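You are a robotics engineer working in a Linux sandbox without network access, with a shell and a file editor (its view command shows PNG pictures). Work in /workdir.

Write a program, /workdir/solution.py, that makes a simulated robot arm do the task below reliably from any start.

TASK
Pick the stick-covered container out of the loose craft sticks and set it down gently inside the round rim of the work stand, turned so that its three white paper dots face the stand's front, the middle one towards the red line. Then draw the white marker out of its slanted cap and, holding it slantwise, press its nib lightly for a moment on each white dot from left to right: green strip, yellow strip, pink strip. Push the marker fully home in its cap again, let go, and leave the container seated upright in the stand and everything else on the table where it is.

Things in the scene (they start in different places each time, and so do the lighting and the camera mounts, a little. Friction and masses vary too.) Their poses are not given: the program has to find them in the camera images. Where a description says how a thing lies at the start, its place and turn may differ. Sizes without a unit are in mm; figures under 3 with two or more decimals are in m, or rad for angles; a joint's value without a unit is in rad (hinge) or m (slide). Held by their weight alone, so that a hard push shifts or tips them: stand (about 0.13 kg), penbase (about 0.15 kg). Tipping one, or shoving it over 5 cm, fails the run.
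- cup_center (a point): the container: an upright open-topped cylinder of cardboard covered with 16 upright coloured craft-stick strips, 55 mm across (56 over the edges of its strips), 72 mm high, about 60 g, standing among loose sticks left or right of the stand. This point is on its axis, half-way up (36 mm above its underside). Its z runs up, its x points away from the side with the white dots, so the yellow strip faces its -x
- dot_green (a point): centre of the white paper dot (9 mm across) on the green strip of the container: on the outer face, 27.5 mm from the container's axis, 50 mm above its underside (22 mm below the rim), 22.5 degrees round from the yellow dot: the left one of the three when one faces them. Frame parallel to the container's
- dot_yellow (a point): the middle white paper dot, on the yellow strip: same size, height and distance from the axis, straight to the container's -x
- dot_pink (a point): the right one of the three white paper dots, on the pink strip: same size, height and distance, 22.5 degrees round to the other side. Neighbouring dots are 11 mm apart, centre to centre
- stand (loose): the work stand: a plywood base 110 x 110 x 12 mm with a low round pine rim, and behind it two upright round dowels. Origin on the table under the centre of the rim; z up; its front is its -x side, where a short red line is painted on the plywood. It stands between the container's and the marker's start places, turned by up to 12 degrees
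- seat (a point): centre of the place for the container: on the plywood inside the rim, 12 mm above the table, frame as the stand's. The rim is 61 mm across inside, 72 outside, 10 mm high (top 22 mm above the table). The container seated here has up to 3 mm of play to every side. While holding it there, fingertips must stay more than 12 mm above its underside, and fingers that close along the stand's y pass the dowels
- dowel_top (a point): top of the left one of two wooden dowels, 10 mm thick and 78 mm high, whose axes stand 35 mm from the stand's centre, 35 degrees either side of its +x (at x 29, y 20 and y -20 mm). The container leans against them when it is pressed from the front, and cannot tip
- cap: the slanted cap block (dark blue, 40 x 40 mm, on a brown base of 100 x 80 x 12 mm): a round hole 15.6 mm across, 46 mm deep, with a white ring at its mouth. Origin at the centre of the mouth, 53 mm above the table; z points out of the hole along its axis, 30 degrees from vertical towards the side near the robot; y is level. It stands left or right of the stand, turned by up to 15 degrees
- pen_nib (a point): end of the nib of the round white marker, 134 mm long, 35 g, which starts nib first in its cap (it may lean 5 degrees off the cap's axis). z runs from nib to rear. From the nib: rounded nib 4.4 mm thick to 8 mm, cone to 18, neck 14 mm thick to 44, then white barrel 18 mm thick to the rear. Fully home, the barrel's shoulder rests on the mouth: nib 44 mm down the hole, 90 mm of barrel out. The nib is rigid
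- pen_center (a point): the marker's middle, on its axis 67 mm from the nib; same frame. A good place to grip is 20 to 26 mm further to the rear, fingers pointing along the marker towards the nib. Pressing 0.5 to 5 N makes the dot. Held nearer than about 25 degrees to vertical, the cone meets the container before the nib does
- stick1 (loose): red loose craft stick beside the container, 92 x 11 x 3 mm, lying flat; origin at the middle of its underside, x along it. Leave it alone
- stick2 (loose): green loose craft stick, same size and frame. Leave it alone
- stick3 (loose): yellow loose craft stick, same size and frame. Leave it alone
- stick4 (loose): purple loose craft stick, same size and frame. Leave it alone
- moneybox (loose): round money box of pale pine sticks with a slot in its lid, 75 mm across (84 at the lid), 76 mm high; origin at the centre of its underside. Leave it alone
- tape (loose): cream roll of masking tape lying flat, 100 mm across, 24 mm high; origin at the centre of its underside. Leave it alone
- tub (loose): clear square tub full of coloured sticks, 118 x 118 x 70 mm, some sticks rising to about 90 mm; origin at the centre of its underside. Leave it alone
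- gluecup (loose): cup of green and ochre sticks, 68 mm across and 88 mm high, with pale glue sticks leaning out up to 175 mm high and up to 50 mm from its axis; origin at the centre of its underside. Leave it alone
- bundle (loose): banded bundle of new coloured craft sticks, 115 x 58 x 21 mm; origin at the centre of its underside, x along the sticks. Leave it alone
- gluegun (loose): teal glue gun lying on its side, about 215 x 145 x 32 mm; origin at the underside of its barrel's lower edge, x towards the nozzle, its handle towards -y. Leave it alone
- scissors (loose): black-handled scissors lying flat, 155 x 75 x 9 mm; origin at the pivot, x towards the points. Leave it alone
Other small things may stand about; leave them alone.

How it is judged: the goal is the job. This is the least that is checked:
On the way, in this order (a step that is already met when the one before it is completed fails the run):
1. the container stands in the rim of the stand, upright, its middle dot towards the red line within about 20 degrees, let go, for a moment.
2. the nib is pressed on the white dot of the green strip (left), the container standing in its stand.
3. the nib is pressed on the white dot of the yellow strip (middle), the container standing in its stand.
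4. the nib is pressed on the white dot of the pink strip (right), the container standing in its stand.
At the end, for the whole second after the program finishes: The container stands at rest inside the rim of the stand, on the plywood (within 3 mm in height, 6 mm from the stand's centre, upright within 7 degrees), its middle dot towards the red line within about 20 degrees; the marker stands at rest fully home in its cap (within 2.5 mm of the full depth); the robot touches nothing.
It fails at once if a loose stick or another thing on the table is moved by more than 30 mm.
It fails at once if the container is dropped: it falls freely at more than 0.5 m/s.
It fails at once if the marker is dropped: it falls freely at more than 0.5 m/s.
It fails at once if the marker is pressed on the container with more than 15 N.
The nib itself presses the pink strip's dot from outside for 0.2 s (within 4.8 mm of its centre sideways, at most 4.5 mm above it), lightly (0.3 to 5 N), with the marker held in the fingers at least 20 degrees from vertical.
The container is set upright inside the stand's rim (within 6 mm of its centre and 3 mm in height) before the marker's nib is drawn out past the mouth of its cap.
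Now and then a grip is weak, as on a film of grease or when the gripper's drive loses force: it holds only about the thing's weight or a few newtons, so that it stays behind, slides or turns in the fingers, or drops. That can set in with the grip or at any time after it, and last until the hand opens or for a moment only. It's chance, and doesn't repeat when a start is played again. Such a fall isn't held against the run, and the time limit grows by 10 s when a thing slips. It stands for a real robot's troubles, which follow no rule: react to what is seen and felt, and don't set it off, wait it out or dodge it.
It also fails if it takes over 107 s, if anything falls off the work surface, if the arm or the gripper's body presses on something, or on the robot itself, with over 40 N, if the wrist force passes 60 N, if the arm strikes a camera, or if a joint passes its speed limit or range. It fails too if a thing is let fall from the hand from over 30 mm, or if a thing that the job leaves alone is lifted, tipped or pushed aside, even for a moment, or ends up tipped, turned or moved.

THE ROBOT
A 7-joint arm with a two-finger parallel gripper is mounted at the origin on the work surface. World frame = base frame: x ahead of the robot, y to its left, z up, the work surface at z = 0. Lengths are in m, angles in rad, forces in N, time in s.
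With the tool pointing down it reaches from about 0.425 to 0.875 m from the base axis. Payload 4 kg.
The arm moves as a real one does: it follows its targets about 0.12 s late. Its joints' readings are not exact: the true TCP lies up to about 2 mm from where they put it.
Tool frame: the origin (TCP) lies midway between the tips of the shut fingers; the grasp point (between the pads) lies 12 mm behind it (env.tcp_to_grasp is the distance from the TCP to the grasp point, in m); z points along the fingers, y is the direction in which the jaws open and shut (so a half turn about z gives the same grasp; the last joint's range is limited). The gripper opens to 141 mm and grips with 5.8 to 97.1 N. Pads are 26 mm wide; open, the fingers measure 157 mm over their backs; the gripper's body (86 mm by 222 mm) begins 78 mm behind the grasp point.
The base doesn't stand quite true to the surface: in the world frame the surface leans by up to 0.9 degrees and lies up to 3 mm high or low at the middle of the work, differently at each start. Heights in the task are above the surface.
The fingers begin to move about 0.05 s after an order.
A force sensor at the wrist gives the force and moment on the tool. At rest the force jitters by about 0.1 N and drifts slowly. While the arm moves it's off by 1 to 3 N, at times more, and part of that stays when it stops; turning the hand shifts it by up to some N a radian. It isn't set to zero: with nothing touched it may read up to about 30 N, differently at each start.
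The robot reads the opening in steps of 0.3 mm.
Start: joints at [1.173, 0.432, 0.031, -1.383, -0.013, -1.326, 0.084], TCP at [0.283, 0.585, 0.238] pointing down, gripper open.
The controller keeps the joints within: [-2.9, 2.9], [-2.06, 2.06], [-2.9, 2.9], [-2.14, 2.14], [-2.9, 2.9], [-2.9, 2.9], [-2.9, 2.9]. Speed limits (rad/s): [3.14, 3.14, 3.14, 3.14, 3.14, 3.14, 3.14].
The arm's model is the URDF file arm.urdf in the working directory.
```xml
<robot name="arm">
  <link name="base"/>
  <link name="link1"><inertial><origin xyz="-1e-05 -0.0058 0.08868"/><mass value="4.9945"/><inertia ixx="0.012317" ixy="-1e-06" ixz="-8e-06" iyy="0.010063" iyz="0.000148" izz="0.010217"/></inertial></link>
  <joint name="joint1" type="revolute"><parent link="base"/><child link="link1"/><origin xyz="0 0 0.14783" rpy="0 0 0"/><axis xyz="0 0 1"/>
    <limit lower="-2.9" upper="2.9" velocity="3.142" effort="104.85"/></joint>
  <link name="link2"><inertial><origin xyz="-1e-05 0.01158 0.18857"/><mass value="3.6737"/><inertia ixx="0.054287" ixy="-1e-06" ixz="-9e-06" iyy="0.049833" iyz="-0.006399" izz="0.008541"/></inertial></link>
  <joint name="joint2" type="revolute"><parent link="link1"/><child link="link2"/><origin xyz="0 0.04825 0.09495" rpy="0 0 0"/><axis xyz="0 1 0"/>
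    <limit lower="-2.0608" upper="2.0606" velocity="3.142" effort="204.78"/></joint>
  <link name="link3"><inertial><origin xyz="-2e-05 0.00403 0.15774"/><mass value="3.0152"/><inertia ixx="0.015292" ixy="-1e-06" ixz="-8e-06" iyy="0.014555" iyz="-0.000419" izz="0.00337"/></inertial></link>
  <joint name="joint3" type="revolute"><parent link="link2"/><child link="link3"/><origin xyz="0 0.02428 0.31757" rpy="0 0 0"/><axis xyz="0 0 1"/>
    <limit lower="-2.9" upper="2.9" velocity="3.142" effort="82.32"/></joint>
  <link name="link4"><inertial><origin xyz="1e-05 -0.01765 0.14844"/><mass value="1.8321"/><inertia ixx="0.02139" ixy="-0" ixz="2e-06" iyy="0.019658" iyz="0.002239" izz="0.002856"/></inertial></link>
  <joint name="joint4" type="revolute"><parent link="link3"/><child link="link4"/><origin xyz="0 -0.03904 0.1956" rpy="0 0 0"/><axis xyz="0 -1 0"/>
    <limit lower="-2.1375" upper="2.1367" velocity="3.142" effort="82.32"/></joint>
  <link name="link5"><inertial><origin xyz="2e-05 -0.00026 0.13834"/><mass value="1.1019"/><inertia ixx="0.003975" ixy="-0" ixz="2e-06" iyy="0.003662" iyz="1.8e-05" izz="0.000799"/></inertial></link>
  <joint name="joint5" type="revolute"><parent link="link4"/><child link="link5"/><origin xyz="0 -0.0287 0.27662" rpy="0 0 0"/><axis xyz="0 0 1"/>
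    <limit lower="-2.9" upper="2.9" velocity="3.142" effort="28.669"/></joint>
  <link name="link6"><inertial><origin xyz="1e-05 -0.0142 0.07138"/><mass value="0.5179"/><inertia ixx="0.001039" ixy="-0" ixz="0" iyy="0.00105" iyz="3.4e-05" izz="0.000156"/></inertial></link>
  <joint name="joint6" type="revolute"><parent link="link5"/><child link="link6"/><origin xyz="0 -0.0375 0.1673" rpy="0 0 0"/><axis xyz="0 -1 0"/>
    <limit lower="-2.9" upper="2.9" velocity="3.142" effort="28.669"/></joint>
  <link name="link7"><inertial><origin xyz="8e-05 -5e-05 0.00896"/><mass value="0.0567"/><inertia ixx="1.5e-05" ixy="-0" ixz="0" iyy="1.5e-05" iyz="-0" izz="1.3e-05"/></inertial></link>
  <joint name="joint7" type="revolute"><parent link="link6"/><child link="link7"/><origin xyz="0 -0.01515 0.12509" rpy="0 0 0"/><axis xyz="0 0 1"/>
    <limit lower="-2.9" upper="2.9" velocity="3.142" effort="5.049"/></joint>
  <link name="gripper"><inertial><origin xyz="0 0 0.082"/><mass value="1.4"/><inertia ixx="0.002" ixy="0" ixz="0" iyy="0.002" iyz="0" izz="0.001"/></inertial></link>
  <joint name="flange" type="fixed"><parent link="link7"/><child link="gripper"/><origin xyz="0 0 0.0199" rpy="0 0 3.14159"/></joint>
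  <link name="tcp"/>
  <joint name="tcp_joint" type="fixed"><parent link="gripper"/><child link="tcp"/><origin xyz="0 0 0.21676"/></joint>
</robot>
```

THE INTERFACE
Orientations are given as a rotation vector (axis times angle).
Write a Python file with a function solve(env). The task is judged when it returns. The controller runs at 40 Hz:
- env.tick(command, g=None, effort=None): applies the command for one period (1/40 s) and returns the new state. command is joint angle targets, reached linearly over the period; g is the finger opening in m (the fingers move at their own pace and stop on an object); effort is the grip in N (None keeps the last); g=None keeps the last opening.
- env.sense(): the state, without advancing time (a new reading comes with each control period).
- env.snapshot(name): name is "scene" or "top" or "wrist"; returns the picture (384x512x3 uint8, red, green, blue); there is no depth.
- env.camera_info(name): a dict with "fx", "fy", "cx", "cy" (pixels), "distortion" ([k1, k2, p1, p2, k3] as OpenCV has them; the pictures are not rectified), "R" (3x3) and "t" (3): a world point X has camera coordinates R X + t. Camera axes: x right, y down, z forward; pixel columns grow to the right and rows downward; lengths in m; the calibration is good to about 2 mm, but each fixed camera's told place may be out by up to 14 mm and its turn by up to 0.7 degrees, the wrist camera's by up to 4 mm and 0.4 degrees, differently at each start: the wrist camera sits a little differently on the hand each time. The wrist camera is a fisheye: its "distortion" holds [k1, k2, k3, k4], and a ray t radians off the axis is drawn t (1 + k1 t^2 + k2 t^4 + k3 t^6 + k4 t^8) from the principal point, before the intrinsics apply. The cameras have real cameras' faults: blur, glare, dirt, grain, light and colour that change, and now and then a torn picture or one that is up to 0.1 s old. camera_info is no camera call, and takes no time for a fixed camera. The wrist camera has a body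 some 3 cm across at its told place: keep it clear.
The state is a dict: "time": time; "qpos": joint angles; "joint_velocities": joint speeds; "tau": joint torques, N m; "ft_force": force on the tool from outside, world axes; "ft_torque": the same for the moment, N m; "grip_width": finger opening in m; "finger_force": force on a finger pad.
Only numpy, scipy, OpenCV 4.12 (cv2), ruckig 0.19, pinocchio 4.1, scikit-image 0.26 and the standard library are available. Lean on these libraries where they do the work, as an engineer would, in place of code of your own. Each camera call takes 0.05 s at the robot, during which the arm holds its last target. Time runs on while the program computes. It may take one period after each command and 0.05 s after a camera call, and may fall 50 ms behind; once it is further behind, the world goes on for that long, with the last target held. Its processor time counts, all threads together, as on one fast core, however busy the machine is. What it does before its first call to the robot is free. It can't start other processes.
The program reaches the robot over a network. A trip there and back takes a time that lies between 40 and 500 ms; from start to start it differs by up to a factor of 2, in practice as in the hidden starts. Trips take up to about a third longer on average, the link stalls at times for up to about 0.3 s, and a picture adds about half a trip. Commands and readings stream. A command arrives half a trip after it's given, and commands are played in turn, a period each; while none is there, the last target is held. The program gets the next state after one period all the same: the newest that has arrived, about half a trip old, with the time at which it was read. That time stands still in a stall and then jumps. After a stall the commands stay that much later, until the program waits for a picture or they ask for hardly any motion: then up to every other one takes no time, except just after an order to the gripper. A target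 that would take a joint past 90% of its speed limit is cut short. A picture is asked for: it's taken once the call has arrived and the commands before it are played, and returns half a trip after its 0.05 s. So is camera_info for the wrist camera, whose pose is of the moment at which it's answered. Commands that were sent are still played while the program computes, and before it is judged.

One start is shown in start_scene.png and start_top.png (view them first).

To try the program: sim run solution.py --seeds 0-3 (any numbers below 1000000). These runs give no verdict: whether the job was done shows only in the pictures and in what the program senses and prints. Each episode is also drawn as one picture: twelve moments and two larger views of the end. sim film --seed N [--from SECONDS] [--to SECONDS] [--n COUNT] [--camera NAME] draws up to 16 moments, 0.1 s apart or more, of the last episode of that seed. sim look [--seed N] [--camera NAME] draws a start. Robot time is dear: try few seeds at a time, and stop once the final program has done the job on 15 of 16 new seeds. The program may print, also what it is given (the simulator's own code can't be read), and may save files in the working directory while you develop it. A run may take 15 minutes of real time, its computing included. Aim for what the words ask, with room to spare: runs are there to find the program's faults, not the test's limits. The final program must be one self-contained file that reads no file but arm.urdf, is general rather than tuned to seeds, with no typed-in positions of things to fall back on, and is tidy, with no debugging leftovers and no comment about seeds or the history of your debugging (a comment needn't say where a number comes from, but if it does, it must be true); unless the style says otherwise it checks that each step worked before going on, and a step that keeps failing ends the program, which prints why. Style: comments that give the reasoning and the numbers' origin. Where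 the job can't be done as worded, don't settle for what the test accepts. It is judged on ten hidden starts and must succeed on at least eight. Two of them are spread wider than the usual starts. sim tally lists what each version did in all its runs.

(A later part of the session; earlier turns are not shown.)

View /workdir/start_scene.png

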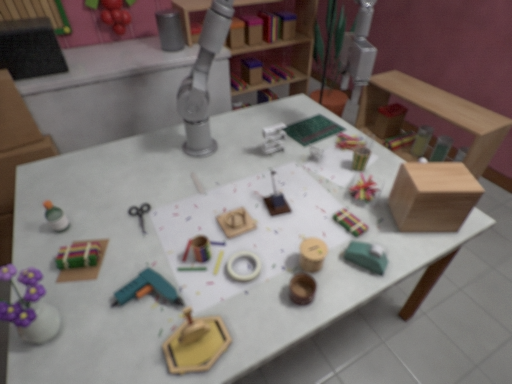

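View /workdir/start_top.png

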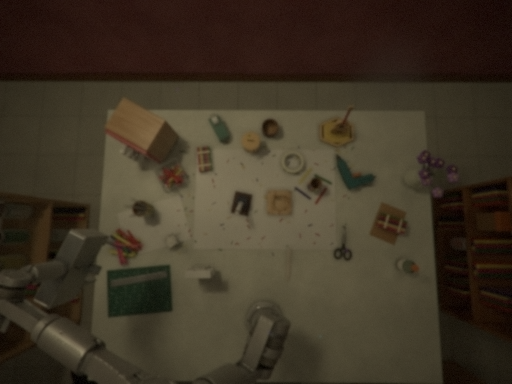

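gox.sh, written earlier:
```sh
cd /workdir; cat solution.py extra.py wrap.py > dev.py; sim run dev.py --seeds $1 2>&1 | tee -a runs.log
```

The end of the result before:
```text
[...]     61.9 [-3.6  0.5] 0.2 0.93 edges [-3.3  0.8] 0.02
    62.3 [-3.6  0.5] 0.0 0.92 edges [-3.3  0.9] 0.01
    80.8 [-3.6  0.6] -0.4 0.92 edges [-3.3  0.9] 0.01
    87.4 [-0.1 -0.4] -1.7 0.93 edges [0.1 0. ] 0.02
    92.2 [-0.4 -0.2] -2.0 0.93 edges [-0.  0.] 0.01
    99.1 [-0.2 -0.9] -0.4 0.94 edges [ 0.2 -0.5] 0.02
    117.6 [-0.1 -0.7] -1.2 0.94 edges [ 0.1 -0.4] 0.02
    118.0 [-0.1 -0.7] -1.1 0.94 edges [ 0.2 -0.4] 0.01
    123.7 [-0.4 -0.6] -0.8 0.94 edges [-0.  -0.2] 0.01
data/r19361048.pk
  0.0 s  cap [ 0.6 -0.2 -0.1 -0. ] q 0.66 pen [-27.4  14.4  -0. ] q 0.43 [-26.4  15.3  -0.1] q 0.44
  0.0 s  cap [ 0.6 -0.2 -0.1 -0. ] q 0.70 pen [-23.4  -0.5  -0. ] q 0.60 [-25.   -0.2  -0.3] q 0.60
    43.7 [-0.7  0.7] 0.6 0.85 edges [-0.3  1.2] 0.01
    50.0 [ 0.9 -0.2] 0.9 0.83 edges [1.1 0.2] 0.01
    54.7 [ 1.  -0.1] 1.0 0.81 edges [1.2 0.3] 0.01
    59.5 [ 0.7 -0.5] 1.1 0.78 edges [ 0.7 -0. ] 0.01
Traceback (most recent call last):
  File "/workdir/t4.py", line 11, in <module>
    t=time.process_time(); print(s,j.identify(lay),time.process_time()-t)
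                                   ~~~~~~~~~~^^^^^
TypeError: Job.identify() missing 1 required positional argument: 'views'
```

```bash
cd /workdir; sh gox.sh 3,6,7,9,10,11 | grep -v -e "views" -e " strips" -e "drawn"
```

```text
seed 3: ran (84.49 s, 2.24 s of it while the program computed)
  peaks (forces smoothed over 0.04 s; joint_speed as a share of its limit): {'wrist_N': 5.43, 'joint_speed': 0.71}
  printed:
     12.4 s  found cap at [0.438 0.161] turned 1 deg, stand at [ 0.489 -0.087] turned 2 deg, cup at [ 0.475 -0.255] turned 176 deg
     12.4 s  cal [  -0.8   -0.3   -1.9   -0.     2.1    0.2   -1.7    5.9    8.4 -176.7
      -21.2] q [0.57, 0.57, 0.66]
     24.6 s  held [ 1.5 -0.2  1.5 -3.6] q 0.66 0.66
     25.6 s  held [ 0.3 -0.   0.7 -3. ] q 0.65 0.65
     28.2 s  held [-0.2  0.3 -1.2  5. ] q 0.55 0.55
     30.2 s  held [-0.1 -0.  -0.4  0.6] q 0.55 0.56
     30.2 s  stand moved [ 0.7 -1.  -5.3 -0.1] q 0.56
     34.1 s  touch True gap -0.1
     38.8 s  seated q 0.61
     38.8 s  container [-2.   1.1 -0.7] mm from the seat, turned 1 deg, leaning 1 deg
     42.9 s  cap [ 0.4385  0.1608  0.0116 -0.0015] q 0.60 pen [-31.3   2.1   0. ] q 0.34 [-25.3   2.7   0.6] q 0.34
     47.3 s  hole 2 ring 164 177
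     50.4 s  pen held [ 1.5 -0.7 -0.6 -3.8] [ -0.   -0.8  -1.4 -25.4] q [0.75 0.77] moves [1.8 2.4]
     50.4 s  stand [ 1.3  0.1  3.  -0.1] q 0.58 tops [-2.9  0.2] 0.2 fit 0.92
     54.1 s  press 0.43 at [ 4.7  0.1 -0.4] of 7.9
     55.1 s  press 0.45 at [ 5.8  0.2 -0.8] of 7.9
     56.4 s  pen held [-0.2 -0.1 -0.1  2.2] [-0.  -0.2 -0.1 13.5] q [0.69 0.69] moves [0.2 0.6]
     56.4 s  pressed the green dot with 0.45 N
     56.4 s  stand [ 0.1  0.1  1.3 -0. ] q 0.54 tops [-0.1 -0.4] -1.0 fit 0.93
     59.9 s  press 0.64 at [ 4.3 -0.  -0.1] of 5.1
     61.1 s  pen held [-0.2 -0.1 -0.1  2.1] [-0.  -0.1 -0.1 10.8] q [0.68 0.69] moves [0.2 0.5]
     61.1 s  pressed the yellow dot with 0.64 N
     61.1 s  stand [ 0.7  0.  -0.5 -0.1] q 0.55 tops [-0.4 -0.1] -1.0 fit 0.94
     64.9 s  press 0.66 at [ 4.5 -0.2 -0.1] of 5.4
     66.0 s  pen held [-0.2  0.1 -0.1  1.8] [-0.   0.1 -0.1 12. ] q [0.62 0.62] moves [0.2 0.6]
     66.0 s  pressed the pink dot with 0.66 N
    NIB TOUCH True nib is lower than believed by -1.4
     74.8 s  pen held [-0.2 -0.1 -0.1  2.4] [-0.  -0.1 -0.   7.9] q [0.78 0.78] moves [0.2 0.4]
     79.7 s  home True short -0.3
     83.0 s  cap [ 0.4379  0.1611  0.0076 -0.0017] q 0.68 pen [-30.4  -7.9   0. ] q 0.71 [-24.9 -10.7   0.8] q 0.70
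     83.0 s  the marker is home
     83.0 s  done
    data/r19769771.pk
seed 6: ran (109.12 s, 1.82 s of it while the program computed)
  peaks (forces smoothed over 0.04 s; joint_speed as a share of its limit): {'wrist_N': 7.62, 'joint_speed': 0.72}
  printed:
     15.3 s  found cap at [ 0.606 -0.248] turned 10 deg, stand at [0.519 0.008] turned -3 deg, cup at [0.663 0.225] turned 117 deg
     15.3 s  cal [ -2.2   0.3   2.    2.2   4.3   1.3   1.9  -5.2  13.8  17.3 -13.9] q [0.53, 0.56, 0.63]
     21.5 s  held [-1.4  0.7 -0.  10. ] q 0.57 0.57
     22.4 s  held [-0.2  0.  -0.2 -3.3] q 0.50 0.55
     25.2 s  held [-0.7 -0.1 -1.4 -2.6] q 0.60 0.61
     27.5 s  held [-0.2 -0.  -0.5  2.1] q 0.61 0.62
     27.5 s  stand moved [0.2 0.2 2.9 0.1] q 0.45
     31.2 s  touch True gap 0.9
     36.2 s  seated q 0.64
     36.2 s  container [1.  1.  0.5] mm from the seat, turned 1 deg, leaning 0 deg
     40.2 s  cap [ 0.6068 -0.2485  0.1717  0.    ] q 0.54 pen [-22.6  -0.2  -0. ] q 0.42 [-25.9   2.8  -0.5] q 0.43
     45.6 s  hole 43 ring 231 241
     49.3 s  pen held [ 2.3  0.3 -1.  -5.9] [ -0.    0.2  -2.3 -34.2] q [0.62 0.64] moves [2.6 3.4]
     49.3 s  stand [0.1 0.4 2.  0. ] q 0.47 tops [0.9 1.9] 0.2 fit 0.83
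     53.2 s  press 0.67 at [ 4.8 -0.1 -0.6] of 4.1
     54.5 s  pen held [ 0.2  0.1  0.2 -3.1] [ -0.    0.1   0.2 -12.9] q [0.58 0.58] moves [0.2 0.5]
     54.5 s  pressed the green dot with 0.67 N
     54.5 s  stand [ 0.5 -0.5  0.1 -0. ] q 0.47 tops [2.4 1.2] -0.5 fit 0.87
     57.9 s  press 0.60 at [ 3.6  0.  -0.1] of 3.0
     59.1 s  pen held [ 0.2  0.1  0.2 -3.5] [ -0.    0.2   0.2 -17.9] q [0.57 0.58] moves [0.2 0.8]
     59.1 s  pressed the yellow dot with 0.60 N
     59.1 s  stand [ 0.9 -0.2 -3.   0.1] q 0.48 tops [2.6 1.3] -0.3 fit 0.90
     62.4 s  press 0.63 at [ 3.2 -0.2 -0. ] of 3.0
     63.6 s  pen held [ 0.3  0.1  0.1 -3.4] [  0.    0.1   0.1 -13.7] q [0.59 0.6 ] moves [0.3 0.6]
     63.6 s  pressed the pink dot with 0.63 N
    NIB TOUCH True nib is lower than believed by -0.4
     72.1 s  pen held [ 0.3  0.2  0.1 -2.8] [ -0.    0.2   0.  -10.6] q [0.57 0.58] moves [0.3 0.5]
     77.1 s  home True short 2.5
     80.3 s  cap [ 6.064e-01 -2.477e-01  1.778e-01  3.000e-04] q 0.59 pen [-49.7   2.3   0. ] q 0.55 [-25.3  -1.7   3.1] q 0.55
     85.5 s  hole 41 ring 185 229
    NIB TOUCH True nib is lower than believed by -1.0
     98.9 s  pen held [ 1.3  0.6 -0.5 -5. ] [ -0.    0.6  -1.  -25.5] q [0.56 0.58] moves [1.5 2.1]
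    103.9 s  home True short 2.1
    107.6 s  cap [ 6.054e-01 -2.463e-01  1.786e-01  3.000e-04] q 0.60 pen [-29.1  -2.5   0. ] q 0.58 [-25.1  -5.7   0.4] q 0.57
    107.6 s  the marker is home
    107.6 s  done
    data/r19822847.pk
seed 7: ran (88.72 s, 2.92 s of it while the program computed)
  peaks (forces smoothed over 0.04 s; joint_speed as a share of its limit): {'wrist_N': 21.35, 'joint_speed': 0.71}
  printed:
     12.8 s  found cap at [0.516 0.196] turned -6 deg, stand at [ 0.53  -0.026] turned -6 deg, cup at [ 0.495 -0.17 ] turned 145 deg
     12.8 s  cal [-3.000e-01 -1.400e+00  0.000e+00  8.000e-01  1.100e+00 -1.000e-01
      4.000e-01  9.200e+00  1.010e+01 -1.916e+02 -1.660e+01] q [0.64, 0.53, 0.68]
     19.8 s  held [-0.  -0.1  1.1 -6.4] q 0.55 0.54
     20.8 s  held [0.  0.1 0.2 2.5] q 0.56 0.56
     23.7 s  held [-0.   0.2 -0.4  5.1] q 0.58 0.60
     26.1 s  held [0.2 0.1 0.3 2.2] q 0.60 0.62
     26.1 s  stand moved [ 0.6 -0.9 -1.1  0. ] q 0.48
     29.9 s  touch True gap 0.8
     34.7 s  seated q 0.60
     34.7 s  container [-0.6  0.4  0.3] mm from the seat, turned 1 deg, leaning 0 deg
     38.1 s  cap [ 0.5153  0.1963 -0.1014  0.0021] q 0.65 pen [-14.4   4.2  -0. ] q 0.57 [-23.7  -0.5  -0.7] q 0.58
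     42.9 s  hole 37 ring 176 185
     45.8 s  pen held [ 2.2  0.2 -1.7  0.8] [ 0.   0.  -3.5  4.4] q [0.63 0.64] moves [2.8 2.3]
     45.8 s  stand [ 1.1 -0.5 -1.1  0. ] q 0.54 tops [-0.7  0.1] 0.2 fit 0.93
     50.0 s  press 0.50 at [ 5.7 -0.2 -0.9] of 5.7
     51.3 s  pen held [-0.  -0.  -0.2  1.5] [-0.  -0.  -0.3 11. ] q [0.57 0.56] moves [0.  0.4]
     51.3 s  pressed the green dot with 0.50 N
     51.3 s  stand [ 0.9  0.2 -2.2  0. ] q 0.55 tops [ 1.  -0.4] 0.2 fit 0.93
     54.8 s  press 0.53 at [ 4.4  0.1 -0.1] of 4.0
     56.1 s  pen held [-0.1 -0.  -0.2  2.4] [-0.  -0.  -0.3 19.1] q [0.57 0.56] moves [0.1 0.8]
     56.1 s  pressed the yellow dot with 0.53 N
     56.1 s  stand [1.  0.  0.1 0. ] q 0.59 tops [ 1.  -0.2] 0.3 fit 0.93
     59.8 s  press 0.57 at [ 4.4 -0.1 -0.1] of 4.0
     61.1 s  pen held [-0.1  0.  -0.2  2.5] [-0.  -0.1 -0.3 15.7] q [0.62 0.61] moves [0.1 0.6]
     61.1 s  pressed the pink dot with 0.57 N
    NIB TOUCH True nib is lower than believed by 1.3
     68.6 s  pen held [-0.1 -0.1 -0.3  2.8] [-0.  -0.1 -0.4 12.3] q [0.77 0.77] moves [0.  0.4]
     72.2 s  home True short 24.8
     72.2 s  the marker stuck 25 mm short of home
     73.9 s  pen held [ 0.1 -0.  -0.3  1.9] [-0.  -0.1 -0.4  6.9] q [0.78 0.77] moves [0.2 0.1]
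     77.3 s  home True short 25.1
     77.3 s  the marker stuck 25 mm short of home
     79.0 s  pen held [ 0.3 -0.  -0.2  0. ] [-0.  -0.  -0.4 -4.3] q [0.78 0.78] moves [0.3 0.5]
     84.2 s  home True short 0.6
     87.2 s  cap [ 0.518   0.1949 -0.1086 -0.    ] q 0.70 pen [-36.5  -3.5   0. ] q 0.68 [-24.9  -8.7   1.5] q 0.67
     87.2 s  the marker is home
     87.2 s  done
    data/r19781123.pk
seed 9: ran (72.76 s, 1.73 s of it while the program computed)
  peaks (forces smoothed over 0.04 s; joint_speed as a share of its limit): {'wrist_N': 4.74, 'joint_speed': 0.73}
  printed:
     14.2 s  found cap at [ 0.595 -0.181] turned -12 deg, stand at [0.683 0.011] turned 7 deg, cup at [0.489 0.327] turned 82 deg
     14.2 s  cal [ -2.8   0.6  -0.9  -2.2   0.9   0.3  -1.   -3.1   4.8 -78.  -19.7] q [0.61, 0.48, 0.64]
     19.0 s  held [-1.2  0.3 -0.8  6.4] q 0.61 0.60
     19.9 s  held [-0.3  0.  -0.8  2. ] q 0.61 0.62
     22.7 s  held [-0.1  0.2  0.3 -6.6] q 0.49 0.49
     24.9 s  held [ 0.2  0.   0.3 -6.1] q 0.47 0.48
     24.9 s  stand moved [ 0.5 -0.1  1.5 -0. ] q 0.49
     28.2 s  touch True gap 0.1
     32.8 s  seated q 0.62
     32.8 s  container [0.1 1.6 0.6] mm from the seat, turned 0 deg, leaning 0 deg
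     35.7 s  cap [ 5.949e-01 -1.813e-01 -2.126e-01  5.000e-04] q 0.63 pen [-20.9  -2.4  -0. ] q 0.56 [-26.1   0.5  -0.7] q 0.57
     39.9 s  hole 45 ring 184 229
     42.6 s  pen held [-0.  -0.3 -0.   0.3] [-0.  -0.3 -0.   1.3] q [0.58 0.58] moves [0.3 0.3]
     42.6 s  stand [ 0.4 -0.2  2.3 -0. ] q 0.53 tops [-0.2  1.8] 0.9 fit 0.86
     45.9 s  press 0.63 at [ 3.1 -0.  -0.1] of 5.2
     46.9 s  pen held [-0.1 -0.  -0.1  0.4] [-0.  -0.  -0.   1.8] q [0.56 0.56] moves [0.  0.1]
     46.9 s  pressed the green dot with 0.63 N
     46.9 s  stand [ 0.3 -0.1 -1.5 -0.2] q 0.48 tops [0.1 1.7] 0.7 fit 0.82
     50.3 s  press 0.72 at [ 2.9  0.1 -0. ] of 4.9
     51.3 s  pen held [-0.1  0.  -0.   0.2] [-0.   0.  -0.   0.8] q [0.54 0.54] moves [0. 0.]
     51.3 s  pressed the yellow dot with 0.72 N
     51.3 s  stand [  0.5   0.3 -10.   -0.2] q 0.51 tops [0.1 1.3] 1.6 fit 0.87
     54.7 s  press 0.61 at [ 3.9 -0.1 -0.1] of 4.9
     55.7 s  pen held [-0.  -0.  -0.  -0.4] [-0.  -0.  -0.   1.1] q [0.57 0.57] moves [0. 0.]
     55.7 s  pressed the pink dot with 0.61 N
    NIB TOUCH True nib is lower than believed by -1.3
     63.5 s  pen held [-0.1 -0.1 -0.1  0.6] [-0.  -0.1 -0.1  1. ] q [0.6 0.6] moves [0. 0.]
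     68.5 s  home True short -1.1
     71.3 s  cap [ 5.944e-01 -1.814e-01 -2.197e-01  4.000e-04] q 0.66 pen [-18.8  -9.2  -0. ] q 0.60 [-24.9 -10.8  -0.8] q 0.61
     71.3 s  the marker is home
     71.3 s  done
    data/r19756820.pk
seed 10: ran (82.13 s, 1.89 s of it while the program computed)
  peaks (forces smoothed over 0.04 s; joint_speed as a share of its limit): {'wrist_N': 10.14, 'joint_speed': 0.72}
  printed:
     14.0 s  found cap at [ 0.428 -0.284] turned 5 deg, stand at [ 0.517 -0.01 ] turned -4 deg, cup at [0.546 0.138] turned 83 deg
     14.0 s  cal [  1.6  -2.3  -0.9  -1.8   3.8   0.3  -0.3  -1.1  12.7 -77.  -15.8] q [0.56, 0.58, 0.67]
     19.6 s  held [-1.5  0.7 -0.3 -0.1] q 0.67 0.67
     20.5 s  held [-0.2  0.  -0.4 -2.2] q 0.63 0.63
     22.3 s  held [-0.1 -0.1 -0.   0.1] q 0.56 0.56
     24.7 s  held [ 0.  -0.  -0.1 -0.8] q 0.57 0.57
     24.7 s  stand moved [ 0.3 -0.8 -1.9 -0.1] q 0.50
     28.7 s  touch True gap 0.3
     33.7 s  seated q 0.70
     33.7 s  container [ 0.8  0.8 -0.8] mm from the seat, turned 0 deg, leaning 0 deg
     37.5 s  cap [ 0.4285 -0.2835  0.0926 -0.0007] q 0.59 pen [-31.2   5.2   0. ] q 0.33 [-24.6   3.4   0.9] q 0.33
     42.1 s  hole 8 ring 153 206
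     45.4 s  pen held [-1.5 -0.   0.7  2.9] [-0.   0.   1.5 18.4] q [0.66 0.65] moves [1.6 2.1]
     45.4 s  stand [ 0.3  0.1  4.9 -0.2] q 0.57 tops [1.4 0.7] -0.6 fit 0.83
     49.4 s  press 0.49 at [ 4.5 -0.  -0.8] of 3.6
     50.4 s  press 0.47 at [ 5.6 -0.1 -1.2] of 3.6
     51.8 s  pen held [-0.2 -0.  -0.1  1.2] [-0.  -0.1 -0.1  9.8] q [0.64 0.64] moves [0.1 0.4]
     51.8 s  pressed the green dot with 0.47 N
     51.8 s  stand [ 1.1 -0.1 -7.1 -0.1] q 0.49 tops [ 2.9 -0.4] 0.2 fit 0.83
     55.2 s  press 0.49 at [ 3.5 -0.  -0.2] of 3.0
     56.2 s  press 0.51 at [ 4.6 -0.  -0.6] of 3.0
     57.4 s  pen held [-0.2 -0.  -0.1  1.4] [-0.  -0.1 -0.1 11.1] q [0.64 0.64] moves [0.1 0.5]
     57.4 s  pressed the yellow dot with 0.51 N
     57.4 s  stand [ 2.2 -0.  -3.7 -0.2] q 0.52 tops [ 3.2 -0.7] 0.4 fit 0.79
     60.7 s  press 0.48 at [ 3.  -0.  -0.1] of 3.0
     61.8 s  press 0.50 at [ 3.9 -0.1 -0.5] of 3.0
     63.0 s  pen held [-0.2 -0.  -0.1  1.4] [-0.  -0.  -0.1  8.7] q [0.65 0.64] moves [0.1 0.4]
     63.0 s  pressed the pink dot with 0.50 N
    NIB TOUCH True nib is lower than believed by -3.0
     72.2 s  pen held [-0.1  0.  -0.1  1.3] [-0.  -0.  -0.1  5.1] q [0.71 0.71] moves [0.1 0.2]
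     77.4 s  home True short -1.4
     80.6 s  cap [ 0.4284 -0.2829  0.0946 -0.0007] q 0.69 pen [-24.9   9.9   0. ] q 0.63 [-25.1  13.5  -0.1] q 0.62
     80.6 s  the marker is home
     80.6 s  done
    data/r19906153.pk
seed 11: ran (76.76 s, 2.07 s of it while the program computed)
  peaks (forces smoothed over 0.04 s; joint_speed as a share of its limit): {'wrist_N': 3.9, 'joint_speed': 0.71}
  printed:
     14.0 s  found cap at [ 0.524 -0.302] turned 1 deg, stand at [ 0.65  -0.066] turned -11 deg, cup at [0.627 0.116] turned 67 deg
     14.0 s  cal [ -2.1  -2.1  -2.3   1.2  -1.4  -0.6  -1.7   8.1   9.1 -44.9 -21.5] q [0.61, 0.58, 0.68]
     19.1 s  held [ -1.    1.   -0.7 -13.4] q 0.55 0.55
     20.0 s  held [-0.1 -0.  -0.2 -9. ] q 0.53 0.52
     21.6 s  held [-0.2 -0.3 -0.4 15. ] q 0.62 0.63
     23.9 s  held [ 0.1 -0.1  0.2 10.6] q 0.57 0.59
     23.9 s  stand moved [ 0.2 -0.2 -7.5  0.1] q 0.58
     27.0 s  touch True gap 0.5
     31.3 s  seated q 0.65
     31.3 s  container [-0.4  1.  -1.1] mm from the seat, turned 0 deg, leaning 0 deg
     34.7 s  cap [ 5.236e-01 -3.017e-01  1.010e-02 -1.000e-04] q 0.62 pen [-32.7  -3.9  -0. ] q 0.53 [-28.1  -3.9  -0.2] q 0.54
     39.0 s  hole 59 ring 139 209
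     42.4 s  pen held [-1.1  0.   0.6  1.2] [-0.   0.1  1.3 11.7] q [0.63 0.62] moves [1.3 1.6]
     42.4 s  stand [ 0.8  0.4 -0.6 -0.3] q 0.57 tops [-0.   1.6] -0.8 fit 0.74
     46.6 s  press 0.55 at [ 5.5 -0.  -0.8] of 5.0
     47.8 s  pen held [-0.1  0.   0.   0. ] [-0.   0.   0.1  0.3] q [0.62 0.62] moves [0.1 0.1]
     47.8 s  pressed the green dot with 0.55 N
     47.8 s  stand [ 0.2 -0.7  3.4 -0.2] q 0.50 tops [1.8 1.2] -1.5 fit 0.76
     51.5 s  press 0.55 at [ 3.4 -0.1 -0.1] of 3.2
     52.7 s  pen held [-0.   0.1  0.  -0.2] [-0.   0.1  0.  -1.4] q [0.59 0.59] moves [0.1 0.1]
     52.7 s  pressed the yellow dot with 0.55 N
     52.7 s  stand [ 0.7  0.  -6.8 -0.3] q 0.58 tops [1.6 0.6] -0.7 fit 0.72
     55.8 s  press 0.52 at [ 3.2 -0.1 -0.1] of 3.4
     57.0 s  pen held [-0.   0.1  0.  -0.1] [-0.   0.1  0.  -0.6] q [0.62 0.62] moves [0.1 0.1]
     57.0 s  pressed the pink dot with 0.52 N
    NIB TOUCH True nib is lower than believed by -3.0
     66.1 s  pen held [-0.1  0.  -0.1  0.9] [-0.  -0.  -0.   5.1] q [0.62 0.62] moves [0.1 0.2]
     72.1 s  home True short -0.8
     75.2 s  cap [ 5.237e-01 -3.011e-01  4.200e-03 -1.000e-04] q 0.65 pen [-32.4   1.    0. ] q 0.62 [-25.1   0.    0.8] q 0.61
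     75.2 s  the marker is home
     75.2 s  done
    data/r19909223.pk
6 run
```

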